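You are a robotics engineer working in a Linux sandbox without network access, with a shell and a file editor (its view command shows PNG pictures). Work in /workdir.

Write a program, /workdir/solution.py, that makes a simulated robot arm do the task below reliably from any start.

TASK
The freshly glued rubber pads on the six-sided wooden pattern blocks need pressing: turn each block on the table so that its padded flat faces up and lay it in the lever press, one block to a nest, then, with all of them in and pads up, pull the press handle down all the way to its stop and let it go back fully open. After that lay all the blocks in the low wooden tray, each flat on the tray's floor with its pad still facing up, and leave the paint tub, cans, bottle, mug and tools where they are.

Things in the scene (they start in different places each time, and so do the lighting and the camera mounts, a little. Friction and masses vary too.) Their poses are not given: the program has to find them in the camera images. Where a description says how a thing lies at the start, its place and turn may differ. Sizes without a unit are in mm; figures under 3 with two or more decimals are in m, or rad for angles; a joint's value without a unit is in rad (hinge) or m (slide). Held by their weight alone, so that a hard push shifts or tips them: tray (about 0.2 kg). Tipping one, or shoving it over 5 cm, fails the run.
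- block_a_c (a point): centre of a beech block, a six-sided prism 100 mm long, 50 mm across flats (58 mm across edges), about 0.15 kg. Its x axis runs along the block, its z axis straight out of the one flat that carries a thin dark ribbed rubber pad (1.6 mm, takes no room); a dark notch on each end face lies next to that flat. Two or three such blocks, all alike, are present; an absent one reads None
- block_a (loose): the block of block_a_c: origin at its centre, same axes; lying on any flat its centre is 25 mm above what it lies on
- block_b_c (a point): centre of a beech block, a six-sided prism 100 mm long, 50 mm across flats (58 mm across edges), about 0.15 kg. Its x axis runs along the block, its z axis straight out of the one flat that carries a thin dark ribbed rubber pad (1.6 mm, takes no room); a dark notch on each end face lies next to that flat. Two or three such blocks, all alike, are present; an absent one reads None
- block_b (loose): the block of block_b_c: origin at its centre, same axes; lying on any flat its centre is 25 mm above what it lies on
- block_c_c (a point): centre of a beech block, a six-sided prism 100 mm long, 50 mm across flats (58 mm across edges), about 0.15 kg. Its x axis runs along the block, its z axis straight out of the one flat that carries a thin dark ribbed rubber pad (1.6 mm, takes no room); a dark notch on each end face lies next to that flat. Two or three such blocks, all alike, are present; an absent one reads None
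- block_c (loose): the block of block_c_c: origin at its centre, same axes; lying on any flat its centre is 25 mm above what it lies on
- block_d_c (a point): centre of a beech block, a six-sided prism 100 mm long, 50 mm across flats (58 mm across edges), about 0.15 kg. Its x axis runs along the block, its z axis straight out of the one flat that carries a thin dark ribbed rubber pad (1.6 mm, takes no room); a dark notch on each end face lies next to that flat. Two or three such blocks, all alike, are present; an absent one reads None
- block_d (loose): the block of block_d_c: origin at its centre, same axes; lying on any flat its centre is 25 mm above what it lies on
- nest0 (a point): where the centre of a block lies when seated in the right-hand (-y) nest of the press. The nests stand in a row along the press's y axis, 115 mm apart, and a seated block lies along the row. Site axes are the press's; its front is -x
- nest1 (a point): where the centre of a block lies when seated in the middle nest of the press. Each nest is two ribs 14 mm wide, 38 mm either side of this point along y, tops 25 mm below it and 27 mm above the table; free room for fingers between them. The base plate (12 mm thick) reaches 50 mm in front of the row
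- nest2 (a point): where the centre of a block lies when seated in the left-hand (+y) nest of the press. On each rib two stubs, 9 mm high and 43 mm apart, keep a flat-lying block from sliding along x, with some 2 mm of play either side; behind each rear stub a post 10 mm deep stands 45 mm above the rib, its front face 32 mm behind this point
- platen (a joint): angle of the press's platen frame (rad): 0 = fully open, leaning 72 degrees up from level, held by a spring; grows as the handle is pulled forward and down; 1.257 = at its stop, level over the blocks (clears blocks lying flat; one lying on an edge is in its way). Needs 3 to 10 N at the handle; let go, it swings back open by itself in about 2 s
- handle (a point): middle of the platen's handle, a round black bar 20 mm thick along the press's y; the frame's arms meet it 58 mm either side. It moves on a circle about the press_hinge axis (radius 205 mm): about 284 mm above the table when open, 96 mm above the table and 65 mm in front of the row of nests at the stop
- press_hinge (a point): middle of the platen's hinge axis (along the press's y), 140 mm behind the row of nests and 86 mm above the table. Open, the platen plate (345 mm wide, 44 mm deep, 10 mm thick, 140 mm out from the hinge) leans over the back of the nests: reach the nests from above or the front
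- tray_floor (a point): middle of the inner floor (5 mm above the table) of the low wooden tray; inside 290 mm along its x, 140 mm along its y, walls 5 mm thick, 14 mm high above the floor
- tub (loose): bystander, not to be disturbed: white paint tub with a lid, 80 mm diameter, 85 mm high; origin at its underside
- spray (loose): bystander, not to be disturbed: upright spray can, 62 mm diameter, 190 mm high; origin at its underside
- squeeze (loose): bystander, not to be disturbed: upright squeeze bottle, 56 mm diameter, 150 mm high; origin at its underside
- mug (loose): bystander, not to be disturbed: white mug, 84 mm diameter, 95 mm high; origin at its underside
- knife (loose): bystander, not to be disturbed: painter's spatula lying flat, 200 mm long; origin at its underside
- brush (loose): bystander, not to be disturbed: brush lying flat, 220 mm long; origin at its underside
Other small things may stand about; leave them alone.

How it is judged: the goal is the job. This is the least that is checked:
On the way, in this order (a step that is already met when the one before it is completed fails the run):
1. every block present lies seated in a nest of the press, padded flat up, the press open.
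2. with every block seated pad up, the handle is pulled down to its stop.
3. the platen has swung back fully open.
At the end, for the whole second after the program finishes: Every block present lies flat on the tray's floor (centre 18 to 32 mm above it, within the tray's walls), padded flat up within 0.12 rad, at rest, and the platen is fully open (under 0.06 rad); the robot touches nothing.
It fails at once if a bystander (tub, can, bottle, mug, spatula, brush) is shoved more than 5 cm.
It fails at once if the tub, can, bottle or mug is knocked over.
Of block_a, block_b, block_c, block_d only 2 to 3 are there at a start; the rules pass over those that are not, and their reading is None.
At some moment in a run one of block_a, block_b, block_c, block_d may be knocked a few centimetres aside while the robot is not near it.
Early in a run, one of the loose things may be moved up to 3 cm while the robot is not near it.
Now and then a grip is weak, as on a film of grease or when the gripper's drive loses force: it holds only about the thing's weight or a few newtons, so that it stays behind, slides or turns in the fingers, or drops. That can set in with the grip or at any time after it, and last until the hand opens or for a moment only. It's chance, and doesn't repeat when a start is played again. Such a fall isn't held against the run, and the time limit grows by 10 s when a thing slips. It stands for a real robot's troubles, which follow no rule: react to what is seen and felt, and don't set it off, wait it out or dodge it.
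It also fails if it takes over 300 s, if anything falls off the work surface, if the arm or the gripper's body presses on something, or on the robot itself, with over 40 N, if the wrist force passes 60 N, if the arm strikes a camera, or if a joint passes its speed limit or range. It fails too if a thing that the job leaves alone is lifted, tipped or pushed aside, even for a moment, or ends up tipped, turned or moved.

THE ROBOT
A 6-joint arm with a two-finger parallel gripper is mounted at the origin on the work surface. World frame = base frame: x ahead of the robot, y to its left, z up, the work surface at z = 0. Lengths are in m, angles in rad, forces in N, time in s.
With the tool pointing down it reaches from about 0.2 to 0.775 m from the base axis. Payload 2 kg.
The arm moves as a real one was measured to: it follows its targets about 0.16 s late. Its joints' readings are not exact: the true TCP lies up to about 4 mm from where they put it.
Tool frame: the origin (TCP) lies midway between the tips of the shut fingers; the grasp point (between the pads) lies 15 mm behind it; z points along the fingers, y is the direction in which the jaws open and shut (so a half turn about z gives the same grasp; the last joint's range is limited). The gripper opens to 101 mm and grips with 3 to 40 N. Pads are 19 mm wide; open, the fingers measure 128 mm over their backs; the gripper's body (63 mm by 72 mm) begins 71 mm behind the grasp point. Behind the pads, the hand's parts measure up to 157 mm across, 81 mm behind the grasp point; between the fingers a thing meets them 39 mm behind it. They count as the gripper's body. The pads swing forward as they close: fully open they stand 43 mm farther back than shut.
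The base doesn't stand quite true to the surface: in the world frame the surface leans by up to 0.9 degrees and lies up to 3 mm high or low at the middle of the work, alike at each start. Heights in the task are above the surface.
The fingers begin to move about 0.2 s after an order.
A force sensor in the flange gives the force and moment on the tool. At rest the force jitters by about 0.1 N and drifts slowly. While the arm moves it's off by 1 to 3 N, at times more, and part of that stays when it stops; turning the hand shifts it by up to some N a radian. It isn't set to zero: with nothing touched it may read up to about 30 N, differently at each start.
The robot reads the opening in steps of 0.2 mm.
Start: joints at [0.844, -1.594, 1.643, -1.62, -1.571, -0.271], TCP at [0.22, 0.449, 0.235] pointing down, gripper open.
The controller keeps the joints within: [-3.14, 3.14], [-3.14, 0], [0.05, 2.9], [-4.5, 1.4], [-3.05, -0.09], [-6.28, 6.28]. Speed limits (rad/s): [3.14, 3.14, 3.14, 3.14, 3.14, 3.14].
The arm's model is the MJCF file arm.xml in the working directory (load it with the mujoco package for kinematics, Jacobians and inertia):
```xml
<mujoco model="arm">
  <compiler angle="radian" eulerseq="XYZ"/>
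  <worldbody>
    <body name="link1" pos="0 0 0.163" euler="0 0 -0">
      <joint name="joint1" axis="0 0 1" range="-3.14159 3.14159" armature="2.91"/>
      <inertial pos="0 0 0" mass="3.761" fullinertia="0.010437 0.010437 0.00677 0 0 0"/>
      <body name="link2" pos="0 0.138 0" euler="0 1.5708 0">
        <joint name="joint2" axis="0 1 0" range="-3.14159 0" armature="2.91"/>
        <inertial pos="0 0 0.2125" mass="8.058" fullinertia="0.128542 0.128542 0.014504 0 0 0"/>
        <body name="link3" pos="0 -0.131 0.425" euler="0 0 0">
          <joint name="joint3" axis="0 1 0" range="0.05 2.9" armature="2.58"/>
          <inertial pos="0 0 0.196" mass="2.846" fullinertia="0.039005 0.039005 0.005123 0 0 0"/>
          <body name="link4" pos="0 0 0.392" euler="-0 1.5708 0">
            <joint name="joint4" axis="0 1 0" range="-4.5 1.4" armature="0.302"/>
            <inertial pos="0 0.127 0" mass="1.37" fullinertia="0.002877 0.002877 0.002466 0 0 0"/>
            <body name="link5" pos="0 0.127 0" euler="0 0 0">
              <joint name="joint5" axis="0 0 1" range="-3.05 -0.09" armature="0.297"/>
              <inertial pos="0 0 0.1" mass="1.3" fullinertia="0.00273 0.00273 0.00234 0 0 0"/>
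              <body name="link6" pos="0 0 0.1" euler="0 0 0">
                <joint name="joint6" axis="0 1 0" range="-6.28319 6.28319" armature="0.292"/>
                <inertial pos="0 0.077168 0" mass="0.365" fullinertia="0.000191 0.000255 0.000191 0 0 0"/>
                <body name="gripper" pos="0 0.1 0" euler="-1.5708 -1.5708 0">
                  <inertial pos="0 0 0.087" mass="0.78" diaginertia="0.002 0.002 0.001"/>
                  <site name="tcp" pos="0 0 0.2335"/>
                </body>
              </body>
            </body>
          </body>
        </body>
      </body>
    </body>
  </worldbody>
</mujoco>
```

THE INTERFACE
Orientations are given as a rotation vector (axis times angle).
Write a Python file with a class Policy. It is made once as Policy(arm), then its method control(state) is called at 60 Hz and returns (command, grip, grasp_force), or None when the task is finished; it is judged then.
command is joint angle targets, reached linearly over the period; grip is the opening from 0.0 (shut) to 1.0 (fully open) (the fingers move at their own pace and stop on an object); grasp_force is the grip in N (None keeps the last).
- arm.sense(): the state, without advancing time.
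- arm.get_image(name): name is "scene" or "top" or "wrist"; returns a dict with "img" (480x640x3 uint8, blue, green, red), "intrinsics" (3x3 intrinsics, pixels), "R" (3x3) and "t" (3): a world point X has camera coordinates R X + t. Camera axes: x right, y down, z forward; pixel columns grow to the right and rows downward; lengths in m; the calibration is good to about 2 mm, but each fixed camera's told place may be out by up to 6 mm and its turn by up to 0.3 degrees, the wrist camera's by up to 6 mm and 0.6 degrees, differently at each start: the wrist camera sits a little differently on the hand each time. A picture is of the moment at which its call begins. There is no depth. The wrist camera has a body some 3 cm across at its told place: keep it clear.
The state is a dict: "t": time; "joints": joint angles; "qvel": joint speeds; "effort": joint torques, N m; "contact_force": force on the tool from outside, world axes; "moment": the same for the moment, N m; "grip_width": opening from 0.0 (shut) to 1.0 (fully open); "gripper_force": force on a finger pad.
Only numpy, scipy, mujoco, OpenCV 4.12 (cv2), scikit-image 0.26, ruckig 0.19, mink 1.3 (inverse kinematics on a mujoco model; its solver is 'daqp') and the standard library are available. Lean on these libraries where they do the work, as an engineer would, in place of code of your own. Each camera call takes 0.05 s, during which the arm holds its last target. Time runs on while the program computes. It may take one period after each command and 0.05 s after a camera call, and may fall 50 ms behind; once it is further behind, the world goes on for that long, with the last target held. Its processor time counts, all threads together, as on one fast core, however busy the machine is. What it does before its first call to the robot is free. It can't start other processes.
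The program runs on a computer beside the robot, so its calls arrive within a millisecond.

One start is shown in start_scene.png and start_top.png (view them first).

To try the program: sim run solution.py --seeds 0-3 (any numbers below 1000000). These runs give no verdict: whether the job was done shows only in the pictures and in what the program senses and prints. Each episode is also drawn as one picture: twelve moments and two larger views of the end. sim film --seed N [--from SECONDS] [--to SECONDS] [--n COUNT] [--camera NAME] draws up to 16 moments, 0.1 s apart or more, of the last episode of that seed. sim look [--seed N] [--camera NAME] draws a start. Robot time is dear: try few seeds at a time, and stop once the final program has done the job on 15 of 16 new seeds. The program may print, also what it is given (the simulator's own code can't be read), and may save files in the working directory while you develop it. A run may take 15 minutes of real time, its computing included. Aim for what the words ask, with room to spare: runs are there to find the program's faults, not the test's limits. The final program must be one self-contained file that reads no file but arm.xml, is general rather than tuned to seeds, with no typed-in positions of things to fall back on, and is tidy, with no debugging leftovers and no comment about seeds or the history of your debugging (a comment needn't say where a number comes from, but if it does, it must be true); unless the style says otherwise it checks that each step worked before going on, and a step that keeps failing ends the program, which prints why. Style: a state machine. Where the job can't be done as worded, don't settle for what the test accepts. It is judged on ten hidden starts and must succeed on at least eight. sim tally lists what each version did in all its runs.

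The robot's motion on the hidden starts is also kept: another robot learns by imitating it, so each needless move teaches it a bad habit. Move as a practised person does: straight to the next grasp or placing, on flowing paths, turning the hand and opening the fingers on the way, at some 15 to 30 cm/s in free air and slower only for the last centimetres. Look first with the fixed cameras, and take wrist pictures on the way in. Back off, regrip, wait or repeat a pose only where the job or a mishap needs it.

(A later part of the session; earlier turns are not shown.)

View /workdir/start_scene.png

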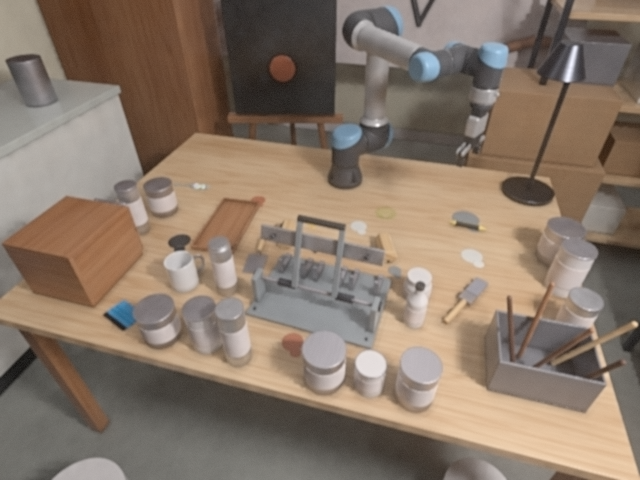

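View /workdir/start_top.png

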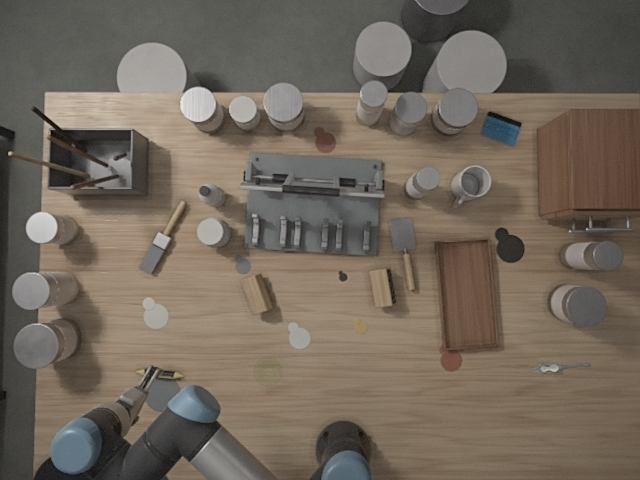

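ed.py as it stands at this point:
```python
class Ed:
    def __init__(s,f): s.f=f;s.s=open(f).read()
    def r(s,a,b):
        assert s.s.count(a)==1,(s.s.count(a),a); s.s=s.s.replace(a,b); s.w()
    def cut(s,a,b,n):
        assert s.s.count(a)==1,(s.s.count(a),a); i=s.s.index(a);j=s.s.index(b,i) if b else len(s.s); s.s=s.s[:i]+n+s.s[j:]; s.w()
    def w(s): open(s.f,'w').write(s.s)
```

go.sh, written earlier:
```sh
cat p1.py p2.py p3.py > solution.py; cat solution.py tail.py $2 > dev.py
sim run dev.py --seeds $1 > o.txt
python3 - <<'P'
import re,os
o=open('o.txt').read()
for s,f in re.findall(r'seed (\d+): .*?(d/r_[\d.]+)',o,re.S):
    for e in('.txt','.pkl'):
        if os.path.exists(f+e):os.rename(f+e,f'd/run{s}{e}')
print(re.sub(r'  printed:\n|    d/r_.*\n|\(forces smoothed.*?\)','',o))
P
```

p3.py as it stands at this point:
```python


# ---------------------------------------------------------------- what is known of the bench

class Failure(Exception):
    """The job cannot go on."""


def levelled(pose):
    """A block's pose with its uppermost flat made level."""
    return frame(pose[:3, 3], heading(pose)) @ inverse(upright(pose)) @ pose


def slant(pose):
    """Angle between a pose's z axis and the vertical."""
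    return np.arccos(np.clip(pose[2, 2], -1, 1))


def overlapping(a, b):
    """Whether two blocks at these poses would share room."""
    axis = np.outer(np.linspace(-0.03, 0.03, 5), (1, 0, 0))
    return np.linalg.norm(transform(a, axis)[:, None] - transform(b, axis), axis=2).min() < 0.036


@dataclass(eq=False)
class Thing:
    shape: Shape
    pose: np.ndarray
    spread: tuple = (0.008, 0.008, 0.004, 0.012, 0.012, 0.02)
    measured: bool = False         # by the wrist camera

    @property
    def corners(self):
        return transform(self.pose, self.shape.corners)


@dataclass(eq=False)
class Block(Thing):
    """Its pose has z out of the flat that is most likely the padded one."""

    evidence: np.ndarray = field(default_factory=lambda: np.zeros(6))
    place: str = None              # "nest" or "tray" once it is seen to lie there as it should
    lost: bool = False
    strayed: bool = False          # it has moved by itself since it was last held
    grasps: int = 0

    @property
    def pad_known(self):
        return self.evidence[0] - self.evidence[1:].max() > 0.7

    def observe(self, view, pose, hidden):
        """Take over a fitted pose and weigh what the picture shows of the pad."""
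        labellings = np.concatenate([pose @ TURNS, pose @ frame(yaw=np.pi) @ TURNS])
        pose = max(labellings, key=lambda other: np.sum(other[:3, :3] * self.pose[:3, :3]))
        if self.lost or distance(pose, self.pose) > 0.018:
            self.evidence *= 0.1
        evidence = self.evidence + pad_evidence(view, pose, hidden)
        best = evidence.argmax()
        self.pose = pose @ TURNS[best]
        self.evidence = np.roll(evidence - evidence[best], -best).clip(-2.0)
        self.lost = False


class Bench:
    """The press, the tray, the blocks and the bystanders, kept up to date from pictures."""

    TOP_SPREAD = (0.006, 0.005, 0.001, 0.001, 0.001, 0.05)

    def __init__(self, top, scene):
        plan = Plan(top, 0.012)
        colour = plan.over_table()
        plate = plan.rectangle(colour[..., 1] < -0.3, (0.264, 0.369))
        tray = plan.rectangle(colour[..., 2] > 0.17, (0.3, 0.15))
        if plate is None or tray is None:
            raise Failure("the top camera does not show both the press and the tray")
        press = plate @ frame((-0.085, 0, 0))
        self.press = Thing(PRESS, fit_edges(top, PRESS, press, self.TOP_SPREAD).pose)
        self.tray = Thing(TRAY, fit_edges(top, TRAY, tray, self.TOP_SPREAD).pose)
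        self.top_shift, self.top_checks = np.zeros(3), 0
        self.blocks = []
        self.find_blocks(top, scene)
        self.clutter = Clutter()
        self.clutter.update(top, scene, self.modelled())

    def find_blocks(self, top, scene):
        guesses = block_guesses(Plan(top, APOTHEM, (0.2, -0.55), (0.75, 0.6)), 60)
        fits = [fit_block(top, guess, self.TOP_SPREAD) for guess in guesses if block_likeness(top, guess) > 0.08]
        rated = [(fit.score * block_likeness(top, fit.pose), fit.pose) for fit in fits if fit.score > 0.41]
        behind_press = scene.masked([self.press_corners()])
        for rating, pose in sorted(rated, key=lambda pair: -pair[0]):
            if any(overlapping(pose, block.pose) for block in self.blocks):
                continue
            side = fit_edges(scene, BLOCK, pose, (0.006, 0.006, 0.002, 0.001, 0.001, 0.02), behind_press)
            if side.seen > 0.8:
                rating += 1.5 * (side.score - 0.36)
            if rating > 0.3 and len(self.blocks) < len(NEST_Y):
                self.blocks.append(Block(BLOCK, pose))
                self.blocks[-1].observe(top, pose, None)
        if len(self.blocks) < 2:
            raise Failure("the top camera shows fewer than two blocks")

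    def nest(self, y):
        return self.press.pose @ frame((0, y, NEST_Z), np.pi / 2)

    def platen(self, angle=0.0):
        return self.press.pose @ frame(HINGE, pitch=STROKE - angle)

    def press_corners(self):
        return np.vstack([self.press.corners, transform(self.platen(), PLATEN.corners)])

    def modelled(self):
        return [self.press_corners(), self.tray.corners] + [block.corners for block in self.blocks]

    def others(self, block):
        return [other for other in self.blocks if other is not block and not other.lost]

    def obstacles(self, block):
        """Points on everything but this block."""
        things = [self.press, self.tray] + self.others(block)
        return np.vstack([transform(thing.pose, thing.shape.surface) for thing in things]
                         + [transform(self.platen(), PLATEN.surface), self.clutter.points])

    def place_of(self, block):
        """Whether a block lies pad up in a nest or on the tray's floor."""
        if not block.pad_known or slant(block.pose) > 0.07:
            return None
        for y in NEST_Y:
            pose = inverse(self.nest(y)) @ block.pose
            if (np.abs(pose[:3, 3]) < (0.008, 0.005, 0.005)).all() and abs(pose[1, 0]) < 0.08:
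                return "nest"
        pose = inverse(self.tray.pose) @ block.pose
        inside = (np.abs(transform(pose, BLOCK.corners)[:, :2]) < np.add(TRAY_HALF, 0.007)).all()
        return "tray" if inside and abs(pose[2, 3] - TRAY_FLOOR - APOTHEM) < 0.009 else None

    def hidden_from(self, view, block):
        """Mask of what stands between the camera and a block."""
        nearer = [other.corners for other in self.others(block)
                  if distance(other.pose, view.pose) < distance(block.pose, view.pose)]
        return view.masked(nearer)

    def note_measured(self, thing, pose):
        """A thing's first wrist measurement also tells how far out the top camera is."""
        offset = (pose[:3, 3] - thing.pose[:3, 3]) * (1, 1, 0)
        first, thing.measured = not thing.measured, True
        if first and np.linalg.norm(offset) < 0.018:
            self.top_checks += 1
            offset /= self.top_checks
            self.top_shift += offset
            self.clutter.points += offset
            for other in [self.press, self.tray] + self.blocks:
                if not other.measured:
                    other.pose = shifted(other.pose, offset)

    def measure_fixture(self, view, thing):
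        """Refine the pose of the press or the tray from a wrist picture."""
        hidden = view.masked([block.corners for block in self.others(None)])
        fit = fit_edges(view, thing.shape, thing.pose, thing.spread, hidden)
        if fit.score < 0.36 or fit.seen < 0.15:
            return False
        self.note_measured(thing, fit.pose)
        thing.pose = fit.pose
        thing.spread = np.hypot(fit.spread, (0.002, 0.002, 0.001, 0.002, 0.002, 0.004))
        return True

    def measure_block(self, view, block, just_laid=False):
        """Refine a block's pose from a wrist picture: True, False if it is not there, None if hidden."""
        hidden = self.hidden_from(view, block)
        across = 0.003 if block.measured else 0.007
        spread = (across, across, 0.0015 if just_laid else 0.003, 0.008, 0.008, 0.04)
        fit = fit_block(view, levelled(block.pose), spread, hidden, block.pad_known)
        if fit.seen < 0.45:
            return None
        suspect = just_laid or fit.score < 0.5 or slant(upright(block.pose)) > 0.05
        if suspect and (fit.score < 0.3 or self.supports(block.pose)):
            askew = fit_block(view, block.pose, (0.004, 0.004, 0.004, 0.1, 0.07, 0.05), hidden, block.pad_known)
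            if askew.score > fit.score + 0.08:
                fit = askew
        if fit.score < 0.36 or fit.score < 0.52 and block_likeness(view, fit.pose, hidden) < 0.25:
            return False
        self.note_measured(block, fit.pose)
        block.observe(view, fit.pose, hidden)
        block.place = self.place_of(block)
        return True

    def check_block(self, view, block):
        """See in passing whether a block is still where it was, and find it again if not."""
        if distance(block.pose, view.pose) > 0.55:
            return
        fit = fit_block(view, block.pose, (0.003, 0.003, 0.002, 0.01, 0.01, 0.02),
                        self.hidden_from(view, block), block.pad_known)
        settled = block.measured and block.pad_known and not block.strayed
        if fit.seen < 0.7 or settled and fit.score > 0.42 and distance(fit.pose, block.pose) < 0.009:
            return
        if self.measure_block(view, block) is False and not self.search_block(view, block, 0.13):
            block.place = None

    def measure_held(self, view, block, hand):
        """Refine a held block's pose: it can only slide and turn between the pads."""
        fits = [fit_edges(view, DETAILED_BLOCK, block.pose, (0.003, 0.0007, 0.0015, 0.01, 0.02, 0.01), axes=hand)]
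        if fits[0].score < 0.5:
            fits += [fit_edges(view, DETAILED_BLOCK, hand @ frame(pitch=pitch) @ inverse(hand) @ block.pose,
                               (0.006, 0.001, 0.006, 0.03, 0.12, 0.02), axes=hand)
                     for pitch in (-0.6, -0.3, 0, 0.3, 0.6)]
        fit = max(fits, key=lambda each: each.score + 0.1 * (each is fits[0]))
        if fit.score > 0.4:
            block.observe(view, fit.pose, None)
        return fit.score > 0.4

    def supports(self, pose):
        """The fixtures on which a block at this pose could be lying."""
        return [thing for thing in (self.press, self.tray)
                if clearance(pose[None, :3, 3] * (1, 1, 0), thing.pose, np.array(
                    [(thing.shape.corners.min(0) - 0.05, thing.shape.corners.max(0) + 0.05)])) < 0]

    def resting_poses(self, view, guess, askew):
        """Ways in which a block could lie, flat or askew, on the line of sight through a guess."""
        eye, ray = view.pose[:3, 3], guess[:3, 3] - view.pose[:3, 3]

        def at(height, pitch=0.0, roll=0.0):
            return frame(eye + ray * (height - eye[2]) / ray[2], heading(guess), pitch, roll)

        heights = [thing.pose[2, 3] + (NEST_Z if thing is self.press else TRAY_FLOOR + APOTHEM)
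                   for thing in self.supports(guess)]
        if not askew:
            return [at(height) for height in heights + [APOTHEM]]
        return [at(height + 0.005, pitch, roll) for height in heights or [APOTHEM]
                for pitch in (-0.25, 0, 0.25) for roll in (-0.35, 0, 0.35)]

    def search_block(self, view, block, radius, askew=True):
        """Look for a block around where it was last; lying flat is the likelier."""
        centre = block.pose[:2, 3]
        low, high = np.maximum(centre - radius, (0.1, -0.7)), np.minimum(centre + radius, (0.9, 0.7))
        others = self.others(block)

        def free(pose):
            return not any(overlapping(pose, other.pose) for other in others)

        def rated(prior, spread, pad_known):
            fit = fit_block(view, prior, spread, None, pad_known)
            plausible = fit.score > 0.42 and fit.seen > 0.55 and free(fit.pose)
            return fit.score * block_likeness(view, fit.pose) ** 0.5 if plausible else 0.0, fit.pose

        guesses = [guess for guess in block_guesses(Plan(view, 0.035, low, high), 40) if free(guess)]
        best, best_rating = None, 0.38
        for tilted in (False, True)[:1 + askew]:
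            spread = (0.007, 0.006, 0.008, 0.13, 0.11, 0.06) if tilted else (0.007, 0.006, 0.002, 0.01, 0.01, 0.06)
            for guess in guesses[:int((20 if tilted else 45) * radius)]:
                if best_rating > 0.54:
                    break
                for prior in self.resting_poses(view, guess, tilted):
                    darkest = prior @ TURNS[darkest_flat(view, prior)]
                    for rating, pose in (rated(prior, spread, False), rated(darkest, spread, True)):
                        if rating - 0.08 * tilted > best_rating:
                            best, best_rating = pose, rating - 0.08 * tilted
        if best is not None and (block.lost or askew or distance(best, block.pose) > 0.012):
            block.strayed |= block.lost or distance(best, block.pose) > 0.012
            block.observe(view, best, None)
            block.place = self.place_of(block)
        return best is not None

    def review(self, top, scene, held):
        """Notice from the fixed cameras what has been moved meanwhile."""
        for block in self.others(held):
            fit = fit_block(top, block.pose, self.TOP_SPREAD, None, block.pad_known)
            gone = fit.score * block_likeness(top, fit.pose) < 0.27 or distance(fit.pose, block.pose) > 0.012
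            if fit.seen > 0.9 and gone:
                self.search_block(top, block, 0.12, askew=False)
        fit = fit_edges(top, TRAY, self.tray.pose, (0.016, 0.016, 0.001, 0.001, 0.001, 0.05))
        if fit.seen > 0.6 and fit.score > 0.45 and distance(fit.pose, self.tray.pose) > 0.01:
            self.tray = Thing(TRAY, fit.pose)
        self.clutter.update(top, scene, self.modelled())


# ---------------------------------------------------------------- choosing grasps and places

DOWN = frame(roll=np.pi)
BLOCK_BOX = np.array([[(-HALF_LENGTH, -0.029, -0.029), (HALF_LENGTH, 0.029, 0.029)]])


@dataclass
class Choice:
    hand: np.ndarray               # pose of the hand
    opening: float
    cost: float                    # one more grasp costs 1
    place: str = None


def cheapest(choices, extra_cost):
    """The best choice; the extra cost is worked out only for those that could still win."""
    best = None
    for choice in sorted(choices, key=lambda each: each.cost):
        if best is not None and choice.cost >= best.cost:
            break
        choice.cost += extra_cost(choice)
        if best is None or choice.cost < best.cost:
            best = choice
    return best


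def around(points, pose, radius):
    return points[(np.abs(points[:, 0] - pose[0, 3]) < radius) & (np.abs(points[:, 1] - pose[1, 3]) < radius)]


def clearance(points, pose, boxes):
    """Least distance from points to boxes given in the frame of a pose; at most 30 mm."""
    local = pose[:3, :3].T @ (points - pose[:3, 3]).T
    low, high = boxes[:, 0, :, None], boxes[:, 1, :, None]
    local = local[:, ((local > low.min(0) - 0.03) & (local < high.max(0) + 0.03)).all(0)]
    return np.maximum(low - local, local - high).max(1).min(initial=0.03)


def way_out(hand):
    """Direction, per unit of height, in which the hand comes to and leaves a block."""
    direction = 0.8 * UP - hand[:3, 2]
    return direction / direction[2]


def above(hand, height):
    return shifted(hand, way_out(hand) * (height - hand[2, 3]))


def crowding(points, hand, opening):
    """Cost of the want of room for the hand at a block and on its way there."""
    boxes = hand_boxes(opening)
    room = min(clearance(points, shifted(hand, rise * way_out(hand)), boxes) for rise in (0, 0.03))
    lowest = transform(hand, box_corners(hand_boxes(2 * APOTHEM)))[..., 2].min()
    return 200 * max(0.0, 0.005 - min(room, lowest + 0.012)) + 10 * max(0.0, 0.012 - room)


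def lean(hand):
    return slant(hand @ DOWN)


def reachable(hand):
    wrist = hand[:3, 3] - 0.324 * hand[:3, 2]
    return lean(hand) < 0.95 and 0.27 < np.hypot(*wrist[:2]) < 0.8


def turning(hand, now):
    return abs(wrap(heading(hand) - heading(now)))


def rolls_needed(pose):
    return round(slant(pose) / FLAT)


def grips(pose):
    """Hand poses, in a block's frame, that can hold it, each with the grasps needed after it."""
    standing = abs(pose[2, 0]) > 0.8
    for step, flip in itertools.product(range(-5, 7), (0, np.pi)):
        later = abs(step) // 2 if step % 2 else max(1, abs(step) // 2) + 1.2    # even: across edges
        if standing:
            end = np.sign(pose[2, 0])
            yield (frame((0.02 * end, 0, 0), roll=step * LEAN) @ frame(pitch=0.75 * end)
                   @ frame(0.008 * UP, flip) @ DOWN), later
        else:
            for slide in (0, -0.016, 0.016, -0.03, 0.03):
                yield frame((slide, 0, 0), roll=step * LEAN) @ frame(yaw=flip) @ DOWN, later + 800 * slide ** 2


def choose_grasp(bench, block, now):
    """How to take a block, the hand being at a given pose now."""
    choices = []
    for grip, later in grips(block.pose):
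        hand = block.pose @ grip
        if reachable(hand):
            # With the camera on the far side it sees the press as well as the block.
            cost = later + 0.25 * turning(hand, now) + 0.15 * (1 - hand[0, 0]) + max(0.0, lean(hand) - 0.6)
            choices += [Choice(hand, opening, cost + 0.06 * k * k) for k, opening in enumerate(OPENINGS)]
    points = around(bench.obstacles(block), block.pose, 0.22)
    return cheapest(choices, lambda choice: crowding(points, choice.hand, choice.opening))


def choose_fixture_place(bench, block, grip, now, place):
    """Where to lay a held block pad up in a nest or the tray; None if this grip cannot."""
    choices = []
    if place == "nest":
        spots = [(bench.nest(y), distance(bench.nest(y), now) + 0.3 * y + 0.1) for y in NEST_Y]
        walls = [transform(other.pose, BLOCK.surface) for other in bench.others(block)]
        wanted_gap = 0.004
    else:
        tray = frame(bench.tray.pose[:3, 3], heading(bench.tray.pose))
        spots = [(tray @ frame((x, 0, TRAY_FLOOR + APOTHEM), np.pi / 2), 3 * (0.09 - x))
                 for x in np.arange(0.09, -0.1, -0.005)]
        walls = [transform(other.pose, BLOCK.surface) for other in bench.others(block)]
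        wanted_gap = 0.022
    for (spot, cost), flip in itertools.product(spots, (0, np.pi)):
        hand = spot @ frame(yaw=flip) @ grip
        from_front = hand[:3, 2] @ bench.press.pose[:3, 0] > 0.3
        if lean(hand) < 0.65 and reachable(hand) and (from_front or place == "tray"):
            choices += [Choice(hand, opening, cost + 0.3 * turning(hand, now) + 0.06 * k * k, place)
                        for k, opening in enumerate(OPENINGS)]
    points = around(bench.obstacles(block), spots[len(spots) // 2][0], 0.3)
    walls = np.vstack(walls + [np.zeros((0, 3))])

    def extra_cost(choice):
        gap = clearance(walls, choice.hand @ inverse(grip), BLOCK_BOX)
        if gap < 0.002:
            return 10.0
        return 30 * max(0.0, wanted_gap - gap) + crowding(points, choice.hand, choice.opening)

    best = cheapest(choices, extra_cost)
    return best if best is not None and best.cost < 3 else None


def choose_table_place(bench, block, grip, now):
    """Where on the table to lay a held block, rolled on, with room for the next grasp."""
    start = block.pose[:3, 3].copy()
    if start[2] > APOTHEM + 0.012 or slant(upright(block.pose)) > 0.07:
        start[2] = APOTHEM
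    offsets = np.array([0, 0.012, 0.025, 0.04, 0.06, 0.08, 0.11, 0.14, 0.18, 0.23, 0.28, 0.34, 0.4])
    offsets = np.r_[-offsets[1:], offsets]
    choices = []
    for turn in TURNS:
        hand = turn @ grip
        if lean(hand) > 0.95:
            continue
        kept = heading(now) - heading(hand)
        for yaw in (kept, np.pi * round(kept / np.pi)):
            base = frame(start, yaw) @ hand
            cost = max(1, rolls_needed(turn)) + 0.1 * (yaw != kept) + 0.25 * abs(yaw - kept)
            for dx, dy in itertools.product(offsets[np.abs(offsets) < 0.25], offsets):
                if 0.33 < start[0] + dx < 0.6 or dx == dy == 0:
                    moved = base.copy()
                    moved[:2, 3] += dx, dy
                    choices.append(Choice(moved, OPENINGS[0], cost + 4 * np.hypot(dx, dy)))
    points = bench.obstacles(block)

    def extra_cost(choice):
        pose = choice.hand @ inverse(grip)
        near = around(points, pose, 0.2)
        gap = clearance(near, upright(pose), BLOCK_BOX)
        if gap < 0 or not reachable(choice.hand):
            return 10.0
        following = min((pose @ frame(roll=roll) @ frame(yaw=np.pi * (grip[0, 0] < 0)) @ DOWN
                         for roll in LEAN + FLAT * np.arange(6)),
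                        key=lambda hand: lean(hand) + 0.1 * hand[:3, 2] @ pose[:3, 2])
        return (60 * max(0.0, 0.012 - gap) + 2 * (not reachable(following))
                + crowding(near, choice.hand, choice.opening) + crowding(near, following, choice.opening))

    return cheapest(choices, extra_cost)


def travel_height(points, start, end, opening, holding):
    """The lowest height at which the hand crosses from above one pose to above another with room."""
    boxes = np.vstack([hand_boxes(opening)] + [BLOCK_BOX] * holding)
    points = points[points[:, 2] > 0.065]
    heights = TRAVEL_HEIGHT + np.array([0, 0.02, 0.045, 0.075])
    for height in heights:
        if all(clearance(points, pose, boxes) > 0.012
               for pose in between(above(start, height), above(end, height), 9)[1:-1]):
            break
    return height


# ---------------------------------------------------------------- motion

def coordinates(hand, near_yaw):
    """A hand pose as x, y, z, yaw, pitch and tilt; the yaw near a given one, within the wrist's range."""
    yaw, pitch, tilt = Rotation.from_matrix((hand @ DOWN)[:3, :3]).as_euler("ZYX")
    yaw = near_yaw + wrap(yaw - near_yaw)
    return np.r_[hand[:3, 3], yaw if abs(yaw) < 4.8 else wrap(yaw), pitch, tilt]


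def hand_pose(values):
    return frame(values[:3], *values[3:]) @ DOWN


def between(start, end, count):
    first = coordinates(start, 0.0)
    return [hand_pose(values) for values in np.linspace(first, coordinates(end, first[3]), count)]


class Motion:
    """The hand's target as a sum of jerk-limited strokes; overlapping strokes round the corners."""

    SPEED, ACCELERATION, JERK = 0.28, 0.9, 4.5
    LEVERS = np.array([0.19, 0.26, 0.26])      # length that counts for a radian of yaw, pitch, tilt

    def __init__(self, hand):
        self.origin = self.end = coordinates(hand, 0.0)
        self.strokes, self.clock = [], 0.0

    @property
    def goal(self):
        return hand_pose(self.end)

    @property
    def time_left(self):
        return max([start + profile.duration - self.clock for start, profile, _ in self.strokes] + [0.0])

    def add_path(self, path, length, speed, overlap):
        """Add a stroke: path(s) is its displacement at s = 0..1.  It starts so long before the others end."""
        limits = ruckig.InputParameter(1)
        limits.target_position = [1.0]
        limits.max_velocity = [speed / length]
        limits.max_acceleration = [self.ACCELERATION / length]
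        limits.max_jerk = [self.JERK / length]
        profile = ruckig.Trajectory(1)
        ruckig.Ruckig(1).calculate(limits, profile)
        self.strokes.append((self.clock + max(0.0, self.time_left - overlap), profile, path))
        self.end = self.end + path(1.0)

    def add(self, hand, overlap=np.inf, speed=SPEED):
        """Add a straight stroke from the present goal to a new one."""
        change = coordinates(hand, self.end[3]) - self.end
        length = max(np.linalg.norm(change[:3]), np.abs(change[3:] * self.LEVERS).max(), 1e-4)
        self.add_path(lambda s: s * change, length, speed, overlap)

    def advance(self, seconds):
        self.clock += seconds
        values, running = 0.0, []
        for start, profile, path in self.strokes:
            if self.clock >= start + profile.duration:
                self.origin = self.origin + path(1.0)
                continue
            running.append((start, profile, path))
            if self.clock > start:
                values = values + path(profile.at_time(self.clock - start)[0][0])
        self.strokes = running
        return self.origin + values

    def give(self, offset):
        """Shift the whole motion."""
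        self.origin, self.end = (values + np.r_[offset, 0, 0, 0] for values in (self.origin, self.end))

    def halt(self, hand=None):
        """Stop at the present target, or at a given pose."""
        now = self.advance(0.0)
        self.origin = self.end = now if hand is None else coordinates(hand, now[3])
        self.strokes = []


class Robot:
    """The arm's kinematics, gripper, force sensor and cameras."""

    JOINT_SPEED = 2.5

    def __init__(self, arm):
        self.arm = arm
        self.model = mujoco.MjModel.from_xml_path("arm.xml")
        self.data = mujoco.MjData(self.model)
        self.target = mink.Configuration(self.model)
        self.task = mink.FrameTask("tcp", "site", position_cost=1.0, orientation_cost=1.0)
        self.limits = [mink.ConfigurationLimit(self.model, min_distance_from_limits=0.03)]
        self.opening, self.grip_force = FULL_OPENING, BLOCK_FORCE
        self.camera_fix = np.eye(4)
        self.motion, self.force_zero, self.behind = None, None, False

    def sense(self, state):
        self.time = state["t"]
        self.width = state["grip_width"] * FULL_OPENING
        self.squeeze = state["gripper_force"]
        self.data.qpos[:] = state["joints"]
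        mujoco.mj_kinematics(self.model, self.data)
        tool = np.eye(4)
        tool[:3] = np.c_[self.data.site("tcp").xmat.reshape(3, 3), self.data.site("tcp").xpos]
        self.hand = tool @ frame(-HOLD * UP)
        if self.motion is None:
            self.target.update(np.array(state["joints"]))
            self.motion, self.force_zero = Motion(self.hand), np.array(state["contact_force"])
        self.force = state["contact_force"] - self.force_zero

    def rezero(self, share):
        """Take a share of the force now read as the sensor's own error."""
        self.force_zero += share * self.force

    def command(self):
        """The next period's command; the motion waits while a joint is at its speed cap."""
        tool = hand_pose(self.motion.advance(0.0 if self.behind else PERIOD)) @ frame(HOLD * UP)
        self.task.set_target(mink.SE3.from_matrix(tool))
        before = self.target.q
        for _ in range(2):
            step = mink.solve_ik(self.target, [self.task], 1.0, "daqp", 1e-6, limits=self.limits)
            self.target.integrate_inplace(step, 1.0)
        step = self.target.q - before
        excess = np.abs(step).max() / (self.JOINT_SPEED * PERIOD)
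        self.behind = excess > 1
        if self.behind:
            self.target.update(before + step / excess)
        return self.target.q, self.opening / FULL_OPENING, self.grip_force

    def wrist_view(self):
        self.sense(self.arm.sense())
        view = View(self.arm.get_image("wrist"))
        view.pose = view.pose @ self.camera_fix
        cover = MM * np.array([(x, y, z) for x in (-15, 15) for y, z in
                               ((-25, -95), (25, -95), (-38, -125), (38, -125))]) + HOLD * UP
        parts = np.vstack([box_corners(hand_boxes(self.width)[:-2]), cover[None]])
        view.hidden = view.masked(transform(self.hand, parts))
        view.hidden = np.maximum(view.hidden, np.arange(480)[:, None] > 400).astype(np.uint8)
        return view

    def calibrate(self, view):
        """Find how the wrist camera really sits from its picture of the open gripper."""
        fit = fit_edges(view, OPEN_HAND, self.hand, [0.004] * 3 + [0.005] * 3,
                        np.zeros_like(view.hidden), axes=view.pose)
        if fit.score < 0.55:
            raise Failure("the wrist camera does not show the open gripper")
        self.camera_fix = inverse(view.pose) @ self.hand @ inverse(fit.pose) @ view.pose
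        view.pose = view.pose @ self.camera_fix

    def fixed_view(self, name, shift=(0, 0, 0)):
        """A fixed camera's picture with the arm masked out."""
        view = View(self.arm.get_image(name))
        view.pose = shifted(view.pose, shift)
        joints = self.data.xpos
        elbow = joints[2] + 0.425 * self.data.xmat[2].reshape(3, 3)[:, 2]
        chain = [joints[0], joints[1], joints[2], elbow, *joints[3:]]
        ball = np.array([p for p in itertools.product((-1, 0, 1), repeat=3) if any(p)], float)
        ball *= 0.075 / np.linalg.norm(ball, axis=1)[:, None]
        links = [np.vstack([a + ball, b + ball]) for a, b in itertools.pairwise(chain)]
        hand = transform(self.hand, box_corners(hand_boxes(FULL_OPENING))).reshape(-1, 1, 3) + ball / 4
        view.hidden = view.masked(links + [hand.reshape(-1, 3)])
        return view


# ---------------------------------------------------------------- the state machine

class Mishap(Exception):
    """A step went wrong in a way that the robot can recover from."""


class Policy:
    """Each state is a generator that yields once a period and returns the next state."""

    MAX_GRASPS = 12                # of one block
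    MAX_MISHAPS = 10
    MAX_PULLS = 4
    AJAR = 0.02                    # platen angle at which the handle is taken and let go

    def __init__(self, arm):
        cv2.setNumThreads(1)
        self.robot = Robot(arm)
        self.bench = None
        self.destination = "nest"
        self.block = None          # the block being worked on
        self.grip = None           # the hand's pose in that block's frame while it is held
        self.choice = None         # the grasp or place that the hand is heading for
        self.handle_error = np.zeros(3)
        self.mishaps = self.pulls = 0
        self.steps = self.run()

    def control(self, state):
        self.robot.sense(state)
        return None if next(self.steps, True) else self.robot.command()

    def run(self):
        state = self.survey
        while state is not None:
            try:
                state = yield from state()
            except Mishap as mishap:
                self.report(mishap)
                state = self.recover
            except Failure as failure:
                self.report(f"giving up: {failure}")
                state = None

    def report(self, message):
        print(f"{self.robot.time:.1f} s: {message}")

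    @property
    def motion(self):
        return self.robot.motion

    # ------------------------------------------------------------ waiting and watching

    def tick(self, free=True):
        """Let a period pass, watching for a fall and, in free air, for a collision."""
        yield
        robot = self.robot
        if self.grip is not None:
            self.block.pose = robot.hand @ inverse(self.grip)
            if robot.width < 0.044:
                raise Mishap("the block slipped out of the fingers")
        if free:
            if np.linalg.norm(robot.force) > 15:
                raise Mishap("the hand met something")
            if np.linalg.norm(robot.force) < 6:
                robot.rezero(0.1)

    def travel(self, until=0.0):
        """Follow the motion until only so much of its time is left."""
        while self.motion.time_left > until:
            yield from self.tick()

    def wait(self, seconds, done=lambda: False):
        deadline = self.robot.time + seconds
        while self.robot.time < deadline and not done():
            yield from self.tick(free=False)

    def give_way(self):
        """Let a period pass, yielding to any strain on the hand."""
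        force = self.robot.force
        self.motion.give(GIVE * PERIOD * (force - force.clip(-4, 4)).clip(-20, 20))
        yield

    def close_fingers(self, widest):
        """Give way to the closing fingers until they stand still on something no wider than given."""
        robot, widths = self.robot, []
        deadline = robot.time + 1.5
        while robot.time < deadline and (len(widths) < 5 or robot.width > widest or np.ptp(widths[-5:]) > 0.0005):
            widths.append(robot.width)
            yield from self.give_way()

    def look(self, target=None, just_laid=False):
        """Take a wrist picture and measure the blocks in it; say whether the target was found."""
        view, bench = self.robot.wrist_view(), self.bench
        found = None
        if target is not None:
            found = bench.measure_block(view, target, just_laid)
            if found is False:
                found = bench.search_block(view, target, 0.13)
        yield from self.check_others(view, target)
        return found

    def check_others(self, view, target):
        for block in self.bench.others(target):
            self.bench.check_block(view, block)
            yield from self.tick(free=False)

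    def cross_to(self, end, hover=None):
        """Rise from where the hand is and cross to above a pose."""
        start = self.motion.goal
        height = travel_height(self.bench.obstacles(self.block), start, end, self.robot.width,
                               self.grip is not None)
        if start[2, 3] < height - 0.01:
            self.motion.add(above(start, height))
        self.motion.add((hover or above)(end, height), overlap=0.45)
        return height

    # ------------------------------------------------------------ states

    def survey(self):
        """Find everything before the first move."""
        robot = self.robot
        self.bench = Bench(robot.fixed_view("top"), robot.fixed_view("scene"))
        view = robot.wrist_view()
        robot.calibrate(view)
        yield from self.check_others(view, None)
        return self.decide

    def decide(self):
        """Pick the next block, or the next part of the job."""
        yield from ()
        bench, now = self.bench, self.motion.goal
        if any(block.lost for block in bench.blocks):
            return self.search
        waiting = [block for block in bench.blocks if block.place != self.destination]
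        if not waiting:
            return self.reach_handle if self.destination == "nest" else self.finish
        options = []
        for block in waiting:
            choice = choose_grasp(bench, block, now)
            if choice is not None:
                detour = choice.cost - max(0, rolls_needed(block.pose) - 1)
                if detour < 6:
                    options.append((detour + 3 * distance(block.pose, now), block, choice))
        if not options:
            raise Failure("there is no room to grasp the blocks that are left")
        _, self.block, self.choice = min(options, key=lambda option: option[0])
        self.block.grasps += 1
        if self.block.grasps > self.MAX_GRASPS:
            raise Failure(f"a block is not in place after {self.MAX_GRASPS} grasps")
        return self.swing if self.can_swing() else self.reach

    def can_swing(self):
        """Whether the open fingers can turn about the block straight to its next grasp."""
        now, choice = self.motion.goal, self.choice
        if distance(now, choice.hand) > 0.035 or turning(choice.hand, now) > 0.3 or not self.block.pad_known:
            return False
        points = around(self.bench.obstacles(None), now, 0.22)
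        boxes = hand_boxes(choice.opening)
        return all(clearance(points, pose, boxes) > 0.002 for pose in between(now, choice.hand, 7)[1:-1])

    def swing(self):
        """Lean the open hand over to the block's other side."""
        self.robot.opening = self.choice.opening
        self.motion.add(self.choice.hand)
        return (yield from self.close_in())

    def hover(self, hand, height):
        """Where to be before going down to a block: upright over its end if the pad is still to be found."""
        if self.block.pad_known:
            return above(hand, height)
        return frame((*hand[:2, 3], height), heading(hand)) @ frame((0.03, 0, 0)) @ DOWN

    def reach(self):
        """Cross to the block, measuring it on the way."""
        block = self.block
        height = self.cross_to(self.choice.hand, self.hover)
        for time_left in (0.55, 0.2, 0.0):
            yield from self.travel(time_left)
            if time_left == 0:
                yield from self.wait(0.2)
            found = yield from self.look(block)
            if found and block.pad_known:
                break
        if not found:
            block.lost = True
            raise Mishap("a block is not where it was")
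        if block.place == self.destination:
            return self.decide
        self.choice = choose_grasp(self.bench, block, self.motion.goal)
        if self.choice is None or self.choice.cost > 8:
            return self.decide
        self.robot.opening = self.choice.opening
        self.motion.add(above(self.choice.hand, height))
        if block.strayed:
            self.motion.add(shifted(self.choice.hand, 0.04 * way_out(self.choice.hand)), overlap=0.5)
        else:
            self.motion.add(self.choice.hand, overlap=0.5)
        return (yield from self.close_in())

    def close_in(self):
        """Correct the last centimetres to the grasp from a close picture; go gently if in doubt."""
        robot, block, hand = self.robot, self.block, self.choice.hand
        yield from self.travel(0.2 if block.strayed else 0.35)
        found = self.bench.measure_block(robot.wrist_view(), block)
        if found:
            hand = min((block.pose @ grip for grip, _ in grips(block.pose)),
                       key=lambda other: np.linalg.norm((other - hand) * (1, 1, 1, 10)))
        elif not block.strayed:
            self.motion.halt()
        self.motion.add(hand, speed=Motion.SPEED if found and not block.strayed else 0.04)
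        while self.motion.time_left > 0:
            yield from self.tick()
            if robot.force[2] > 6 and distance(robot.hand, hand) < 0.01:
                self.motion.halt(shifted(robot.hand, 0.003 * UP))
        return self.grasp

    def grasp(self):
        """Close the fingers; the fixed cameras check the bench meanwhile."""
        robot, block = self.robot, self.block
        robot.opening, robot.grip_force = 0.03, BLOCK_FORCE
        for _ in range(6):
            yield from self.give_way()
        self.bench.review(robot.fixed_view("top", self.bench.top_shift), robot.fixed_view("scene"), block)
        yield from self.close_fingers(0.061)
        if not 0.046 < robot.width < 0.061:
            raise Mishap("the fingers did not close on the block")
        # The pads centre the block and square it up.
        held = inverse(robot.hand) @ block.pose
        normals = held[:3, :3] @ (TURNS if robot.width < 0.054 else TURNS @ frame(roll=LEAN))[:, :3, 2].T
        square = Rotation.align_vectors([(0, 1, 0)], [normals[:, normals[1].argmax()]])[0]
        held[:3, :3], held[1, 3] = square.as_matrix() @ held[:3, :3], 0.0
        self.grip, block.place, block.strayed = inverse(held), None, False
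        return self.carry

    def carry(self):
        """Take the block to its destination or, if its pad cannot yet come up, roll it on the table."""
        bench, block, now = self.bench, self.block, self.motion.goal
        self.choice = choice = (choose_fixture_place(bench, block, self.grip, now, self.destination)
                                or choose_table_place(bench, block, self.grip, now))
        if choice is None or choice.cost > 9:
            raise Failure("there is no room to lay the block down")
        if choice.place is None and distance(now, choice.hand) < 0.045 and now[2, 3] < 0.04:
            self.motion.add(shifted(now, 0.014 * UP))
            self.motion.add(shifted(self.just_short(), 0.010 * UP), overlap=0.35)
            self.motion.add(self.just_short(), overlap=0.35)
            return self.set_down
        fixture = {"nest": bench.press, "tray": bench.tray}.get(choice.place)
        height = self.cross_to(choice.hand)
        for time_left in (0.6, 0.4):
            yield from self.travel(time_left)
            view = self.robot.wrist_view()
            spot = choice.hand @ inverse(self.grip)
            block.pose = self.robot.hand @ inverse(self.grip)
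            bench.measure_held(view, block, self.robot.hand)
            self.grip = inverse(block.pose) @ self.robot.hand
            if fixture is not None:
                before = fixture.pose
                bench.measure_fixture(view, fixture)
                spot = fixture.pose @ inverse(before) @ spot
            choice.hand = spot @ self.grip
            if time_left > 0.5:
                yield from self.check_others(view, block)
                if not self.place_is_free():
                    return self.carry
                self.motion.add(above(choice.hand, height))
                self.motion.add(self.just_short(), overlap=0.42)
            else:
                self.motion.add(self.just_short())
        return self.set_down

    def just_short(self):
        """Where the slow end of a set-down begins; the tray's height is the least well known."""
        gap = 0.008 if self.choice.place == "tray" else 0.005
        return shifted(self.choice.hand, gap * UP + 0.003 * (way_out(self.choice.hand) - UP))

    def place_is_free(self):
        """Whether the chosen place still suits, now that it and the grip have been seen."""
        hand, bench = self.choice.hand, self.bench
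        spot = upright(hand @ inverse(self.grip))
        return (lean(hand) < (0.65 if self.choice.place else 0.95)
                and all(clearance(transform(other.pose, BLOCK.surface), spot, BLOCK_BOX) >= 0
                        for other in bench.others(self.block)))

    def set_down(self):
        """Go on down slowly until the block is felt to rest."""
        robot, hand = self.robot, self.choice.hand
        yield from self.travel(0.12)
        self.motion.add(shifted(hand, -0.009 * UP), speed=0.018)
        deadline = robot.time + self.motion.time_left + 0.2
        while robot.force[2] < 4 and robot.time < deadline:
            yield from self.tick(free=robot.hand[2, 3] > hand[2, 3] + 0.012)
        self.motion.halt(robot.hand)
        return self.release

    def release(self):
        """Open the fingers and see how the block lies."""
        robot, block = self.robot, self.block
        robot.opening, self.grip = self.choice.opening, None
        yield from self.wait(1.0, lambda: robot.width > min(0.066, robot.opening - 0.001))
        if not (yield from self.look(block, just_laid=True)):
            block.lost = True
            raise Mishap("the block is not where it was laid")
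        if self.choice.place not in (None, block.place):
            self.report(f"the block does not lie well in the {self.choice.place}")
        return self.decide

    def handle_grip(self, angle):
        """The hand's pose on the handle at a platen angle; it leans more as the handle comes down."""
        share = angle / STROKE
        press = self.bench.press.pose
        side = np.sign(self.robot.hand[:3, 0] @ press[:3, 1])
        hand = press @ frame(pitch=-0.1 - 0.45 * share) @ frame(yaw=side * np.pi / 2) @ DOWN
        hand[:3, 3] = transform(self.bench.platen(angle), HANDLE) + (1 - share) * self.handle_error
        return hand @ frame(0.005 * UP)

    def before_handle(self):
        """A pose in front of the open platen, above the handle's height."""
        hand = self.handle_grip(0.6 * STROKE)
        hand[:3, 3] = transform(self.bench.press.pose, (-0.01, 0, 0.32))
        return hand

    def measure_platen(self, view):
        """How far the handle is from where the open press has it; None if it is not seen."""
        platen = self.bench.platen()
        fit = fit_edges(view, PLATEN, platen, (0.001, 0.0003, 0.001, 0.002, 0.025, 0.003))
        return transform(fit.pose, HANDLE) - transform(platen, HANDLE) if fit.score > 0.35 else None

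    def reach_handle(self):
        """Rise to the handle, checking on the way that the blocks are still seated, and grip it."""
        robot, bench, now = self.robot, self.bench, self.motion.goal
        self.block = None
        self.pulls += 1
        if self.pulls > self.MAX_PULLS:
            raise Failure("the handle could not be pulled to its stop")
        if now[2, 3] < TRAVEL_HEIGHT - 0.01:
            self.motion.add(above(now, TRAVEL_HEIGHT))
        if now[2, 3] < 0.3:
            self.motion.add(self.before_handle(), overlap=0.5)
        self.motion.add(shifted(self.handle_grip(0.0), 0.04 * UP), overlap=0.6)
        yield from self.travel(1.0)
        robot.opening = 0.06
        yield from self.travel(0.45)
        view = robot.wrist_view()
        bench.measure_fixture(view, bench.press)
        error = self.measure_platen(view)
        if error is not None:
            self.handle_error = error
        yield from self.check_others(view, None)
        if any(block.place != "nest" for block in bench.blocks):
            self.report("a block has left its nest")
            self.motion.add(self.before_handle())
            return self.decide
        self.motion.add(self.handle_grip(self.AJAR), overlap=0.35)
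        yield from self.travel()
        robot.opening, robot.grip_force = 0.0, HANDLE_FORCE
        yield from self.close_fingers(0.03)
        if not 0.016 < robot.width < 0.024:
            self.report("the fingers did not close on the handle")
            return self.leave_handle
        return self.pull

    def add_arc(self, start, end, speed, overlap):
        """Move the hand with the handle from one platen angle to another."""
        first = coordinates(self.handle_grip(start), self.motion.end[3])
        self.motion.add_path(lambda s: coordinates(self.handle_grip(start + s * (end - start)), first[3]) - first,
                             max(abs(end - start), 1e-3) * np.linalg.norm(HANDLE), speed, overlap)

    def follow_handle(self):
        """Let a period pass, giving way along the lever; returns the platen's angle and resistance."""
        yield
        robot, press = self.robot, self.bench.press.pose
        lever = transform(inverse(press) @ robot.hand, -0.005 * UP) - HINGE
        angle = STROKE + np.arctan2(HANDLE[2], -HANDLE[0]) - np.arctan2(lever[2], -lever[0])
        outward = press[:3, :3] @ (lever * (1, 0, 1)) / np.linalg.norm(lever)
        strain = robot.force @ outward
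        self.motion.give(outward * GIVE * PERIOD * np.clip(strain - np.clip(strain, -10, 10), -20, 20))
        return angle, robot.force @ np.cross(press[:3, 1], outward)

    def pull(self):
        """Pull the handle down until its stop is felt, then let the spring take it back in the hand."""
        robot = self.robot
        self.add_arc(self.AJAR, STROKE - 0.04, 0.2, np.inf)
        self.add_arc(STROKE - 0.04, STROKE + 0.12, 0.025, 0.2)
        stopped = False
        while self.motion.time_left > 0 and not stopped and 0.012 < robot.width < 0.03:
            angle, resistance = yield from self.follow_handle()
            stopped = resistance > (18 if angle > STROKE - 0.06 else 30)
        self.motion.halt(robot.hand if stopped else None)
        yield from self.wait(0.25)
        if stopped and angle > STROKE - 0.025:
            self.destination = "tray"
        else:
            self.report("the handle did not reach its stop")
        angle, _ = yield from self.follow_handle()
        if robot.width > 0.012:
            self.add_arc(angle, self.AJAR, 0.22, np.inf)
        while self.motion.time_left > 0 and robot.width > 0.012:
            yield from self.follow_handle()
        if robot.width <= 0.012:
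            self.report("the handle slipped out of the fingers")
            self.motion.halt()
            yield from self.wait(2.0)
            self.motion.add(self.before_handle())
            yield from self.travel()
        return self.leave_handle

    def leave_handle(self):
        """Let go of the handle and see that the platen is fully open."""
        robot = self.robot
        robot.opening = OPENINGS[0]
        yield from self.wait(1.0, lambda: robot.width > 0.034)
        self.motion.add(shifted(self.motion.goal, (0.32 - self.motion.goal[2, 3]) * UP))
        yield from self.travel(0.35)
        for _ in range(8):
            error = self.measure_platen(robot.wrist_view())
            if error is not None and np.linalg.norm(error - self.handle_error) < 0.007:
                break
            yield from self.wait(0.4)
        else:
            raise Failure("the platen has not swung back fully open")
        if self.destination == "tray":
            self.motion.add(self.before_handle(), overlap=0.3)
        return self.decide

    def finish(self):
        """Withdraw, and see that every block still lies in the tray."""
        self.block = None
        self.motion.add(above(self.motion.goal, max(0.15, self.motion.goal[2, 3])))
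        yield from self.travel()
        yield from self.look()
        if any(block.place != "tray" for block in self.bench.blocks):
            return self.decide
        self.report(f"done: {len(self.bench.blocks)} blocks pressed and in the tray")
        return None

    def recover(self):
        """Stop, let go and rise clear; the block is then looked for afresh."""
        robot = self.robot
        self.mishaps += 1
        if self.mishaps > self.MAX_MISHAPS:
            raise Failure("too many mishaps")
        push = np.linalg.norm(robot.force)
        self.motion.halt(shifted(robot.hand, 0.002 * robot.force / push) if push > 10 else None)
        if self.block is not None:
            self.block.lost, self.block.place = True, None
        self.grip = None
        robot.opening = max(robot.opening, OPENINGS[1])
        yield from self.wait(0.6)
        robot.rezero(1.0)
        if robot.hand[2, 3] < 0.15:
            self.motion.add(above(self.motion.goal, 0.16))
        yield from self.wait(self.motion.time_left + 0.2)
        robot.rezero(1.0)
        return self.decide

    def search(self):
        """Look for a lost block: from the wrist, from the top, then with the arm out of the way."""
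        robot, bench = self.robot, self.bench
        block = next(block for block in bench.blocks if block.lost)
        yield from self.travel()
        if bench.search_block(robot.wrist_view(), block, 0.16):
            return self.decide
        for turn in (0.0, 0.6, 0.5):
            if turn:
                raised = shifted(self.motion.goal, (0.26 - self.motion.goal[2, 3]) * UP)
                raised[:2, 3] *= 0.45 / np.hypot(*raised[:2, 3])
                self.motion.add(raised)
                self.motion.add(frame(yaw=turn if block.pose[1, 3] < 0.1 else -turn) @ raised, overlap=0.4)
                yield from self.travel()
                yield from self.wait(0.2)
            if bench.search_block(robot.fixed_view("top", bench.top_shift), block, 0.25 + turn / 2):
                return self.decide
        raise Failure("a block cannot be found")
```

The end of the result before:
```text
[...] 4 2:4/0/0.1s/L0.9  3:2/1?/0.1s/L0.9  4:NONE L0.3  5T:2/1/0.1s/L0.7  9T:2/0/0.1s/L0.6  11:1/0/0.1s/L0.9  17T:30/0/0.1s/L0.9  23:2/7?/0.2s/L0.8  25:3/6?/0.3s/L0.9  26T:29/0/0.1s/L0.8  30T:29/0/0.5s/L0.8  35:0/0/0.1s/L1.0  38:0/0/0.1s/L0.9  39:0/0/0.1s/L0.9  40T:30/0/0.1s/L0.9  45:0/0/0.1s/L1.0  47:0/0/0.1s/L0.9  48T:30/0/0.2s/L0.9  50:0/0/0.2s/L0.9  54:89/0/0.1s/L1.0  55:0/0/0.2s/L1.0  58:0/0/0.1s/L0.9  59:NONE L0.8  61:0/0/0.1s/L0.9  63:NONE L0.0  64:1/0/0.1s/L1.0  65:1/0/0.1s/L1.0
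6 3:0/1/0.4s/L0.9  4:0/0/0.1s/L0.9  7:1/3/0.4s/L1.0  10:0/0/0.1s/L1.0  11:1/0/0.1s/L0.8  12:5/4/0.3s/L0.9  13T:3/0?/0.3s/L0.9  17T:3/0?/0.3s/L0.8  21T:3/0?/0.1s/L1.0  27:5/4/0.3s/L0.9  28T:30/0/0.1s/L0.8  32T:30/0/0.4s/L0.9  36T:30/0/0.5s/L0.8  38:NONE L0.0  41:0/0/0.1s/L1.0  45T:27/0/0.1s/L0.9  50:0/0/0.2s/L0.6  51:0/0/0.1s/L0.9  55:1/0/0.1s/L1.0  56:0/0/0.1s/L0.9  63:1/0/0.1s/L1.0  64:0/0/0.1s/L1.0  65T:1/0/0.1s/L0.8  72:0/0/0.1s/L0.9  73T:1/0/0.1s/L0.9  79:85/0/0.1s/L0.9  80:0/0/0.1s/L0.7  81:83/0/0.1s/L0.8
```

```bash
cd /workdir; python3 - <<'E'
from ed import Ed
e=Ed('p3.py')
e.cut("    def supports(","    def resting_poses",'''    def supports(self, pose, margin=HALF_LENGTH):
        """The fixtures on which a block at this pose could be lying."""
        def under(thing):
            place, corners = transform(inverse(thing.pose), pose[:3, 3]), thing.shape.corners
            return ((place > corners.min(0) - margin) & (place < corners.max(0) + margin))[:2].all()

        return [thing for thing in (self.press, self.tray) if under(thing)]

''')
e.r("heights + [APOTHEM]]","heights + [APOTHEM] * (not self.supports(guess, 0.01))]")
E
cat > sm.sh <<'E'
for s in $@; do echo "== $s"; grep -E '!!|h_block|False|REACH |SWING|FINISH' d/run$s.txt | grep -v 'fixture' | tr -s ' ' | tr -d "'" | sed 's/hand .* to/to/' | cut -c1-200; done
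E
sh go.sh 2-5; sh sm.sh 2 3 4 5
```

```text
seed 2: ran (64.93 s, 1.44 s of it while the program computed)
  peaks : {'wrist_N': 30.56, 'joint_speed': 0.58}
    63.6 s: done: 3 blocks pressed and in the tray
seed 3: ran (42.02 s, 0.95 s of it while the program computed)
  peaks : {'wrist_N': 29.2, 'joint_speed': 0.52}
    40.7 s: done: 2 blocks pressed and in the tray
seed 4: ran (41.97 s, 0.92 s of it while the program computed)
  peaks : {'wrist_N': 31.51, 'joint_speed': 0.65}
    40.7 s: giving up: the platen has not swung back fully open
seed 5: ran (47.93 s, 1.12 s of it while the program computed)
  peaks : {'wrist_N': 34.09, 'joint_speed': 0.55}
    46.6 s: done: 2 blocks pressed and in the tray
seed 2 drawn, picture: /workdir/pics/film_33_2.png
seed 3 drawn, picture: /workdir/pics/film_33_3.png
seed 4 drawn, picture: /workdir/pics/film_33_4.png
seed 5 drawn, picture: /workdir/pics/film_33_5.png
4 run

== 2
 1.15 REACH 1 to [429.2 359.7 29.1 -5.8 -0.3 -30. ] 78.00 1.30 None
 6.08 SWING 1 to [426.8 367.9 30.2 -5.6 -0.3 -29.7] 78.00 0.00 None
 11.73 REACH 0 to [408.5 246.7 27. 1.1 -0.1 29.9] 78.00 0.41 None
 17.88 REACH 2 to [452.3 -92.2 25. 10.3 0. 30. ] 78.00 1.34 None
 23.55 SWING 2 to [450.3 -90.9 23.9 10.1 -0.3 30. ] 78.00 1.00 None
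 27.98 SWING 2 to [449.9 -88.2 25.7 9.9 -0.3 30.1] 78.00 0.00 None
 41.23 REACH 0 to [604.2 32.6 54.3 86.3 -0.7 -30.6] 78.00 0.14 None
 47.38 REACH 2 to [596.2 -82. 52.6 86.3 -0.7 -30.4] 78.00 0.15 None
 53.60 REACH 1 to [610.4 146.5 56.6 86.2 -0.4 -30.3] 78.00 0.15 None
 61.47 e_block #59 2 False [0.30/0.8, 0.30/0.8] [ 472.4 -383.8 25.3 85. -0.5 -0.3] d [0. 0. 0.] -2.00 tray 12ms
 61.47 h_block #59 2 True [0.58/1.0, 0.39/1.0, 0.39/1.0, 0.46/0.9, 0.62/0.8, L0.46, 0.62/0.8, L0.46] [ 445.5 -358.8 15.2 86.2 0.3 -23.2] d [-26.9 25.1 -10.1] -0.20 None 531ms
 61.92 REACH 2 to [ 445.5 -358.8 15.2 86.2 0.3 6.8] 78.00 2.10 None
 62.96 FINISH 2 hand [ 389.2 -360.6 123. 85.4 0. -21.1] F [2.1 1.5 0.7] w78.1 sq0
 63.62 !! done: 3 blocks pressed and in the tray
== 3
 1.13 REACH 0 to [379.1 407.6 26.9 -12.1 -0.1 -30.3] 78.00 1.33 None
 6.07 SWING 0 to [378.2 406.7 30.5 -12.1 -0.2 -30. ] 78.00 0.00 None
 11.48 REACH 1 to [427.4 204.6 24.7 -0.6 -0. -29.9] 78.00 0.38 None
 25.03 REACH 1 to [603.6 25.9 54. -88.5 0.2 30.3] 78.00 0.15 None
 31.35 REACH 0 to [599.1 140.9 55.8 -88.5 0.4 30.4] 78.00 0.17 None
 39.63 FINISH 0 hand [ 451. -364.4 25.5 -93.1 -0.4 30. ] F [0.1 0.1 2.7] w75.6 sq0
 40.72 !! done: 2 blocks pressed and in the tray
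== 4
 1.12 REACH 2 to [450.9 222.9 25.7 0.4 -0.1 -30. ] 78.00 1.28 None
 6.33 SWING 2 to [448.2 247.6 27.5 0.6 -0.2 -30.4] 78.00 0.00 None
 11.65 REACH 0 to [404.4 124.6 26.5 10.1 0.1 30.1] 78.00 0.45 None
 17.95 REACH 1 to [477.6 475.6 32.4 -2.3 -0.2 -29.6] 78.00 1.59 None
 23.42 SWING 1 to [496. 457.5 34. -2.8 -0. -29.9] 78.00 0.00 None
 40.67 !! giving up: the platen has not swung back fully open
== 5
 1.08 REACH 0 to [412.4 406.8 26.8 -16. -0. -30.2] 78.00 0.35 None
 6.95 REACH 1 to [408.1 105.8 26.6 -6.2 0.1 -29.8] 78.00 2.38 None
 8.28 e_block #10 1 False [0.47/0.5, 0.49/0.5, L0.00] [408.1 105.8 26.6 173.8 -0.1 179.8] d [0. 0. 0.] 0.00 None 12ms
 8.28 h_block #10 1 False [0.32/0.3, 0.24/0.2, 0.23/0.6, 0.19/0.5, 0.37/1.0, 0.20/1.0, 0.28/0.5, 0.23/0.3] [408.1 105.8 26.6 173.8 -0.1 179.8] d [0. 0. 0.] 0.00 None 326ms
 13.49 SWING 1 to [406.8 100.4 22.6 -6.1 -0. -29.6] 78.00 1.01 None
 18.06 SWING 1 to [406.7 97.6 22.4 -5.9 -0.3 -30. ] 78.00 0.00 None
 31.26 REACH 1 to [609.4 36.6 54.8 -92. 0.4 30.1] 78.00 0.16 None
 37.46 REACH 0 to [614. 151.5 56.2 -92.5 0.5 30.1] 78.00 0.17 None
 45.54 FINISH 0 hand [ 464.7 -325.9 25.2 -95.3 -0.4 29.1] F [-0.4 0.6 2. ] w75.6 sq0
 46.62 !! done: 2 blocks pressed and in the tray
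```

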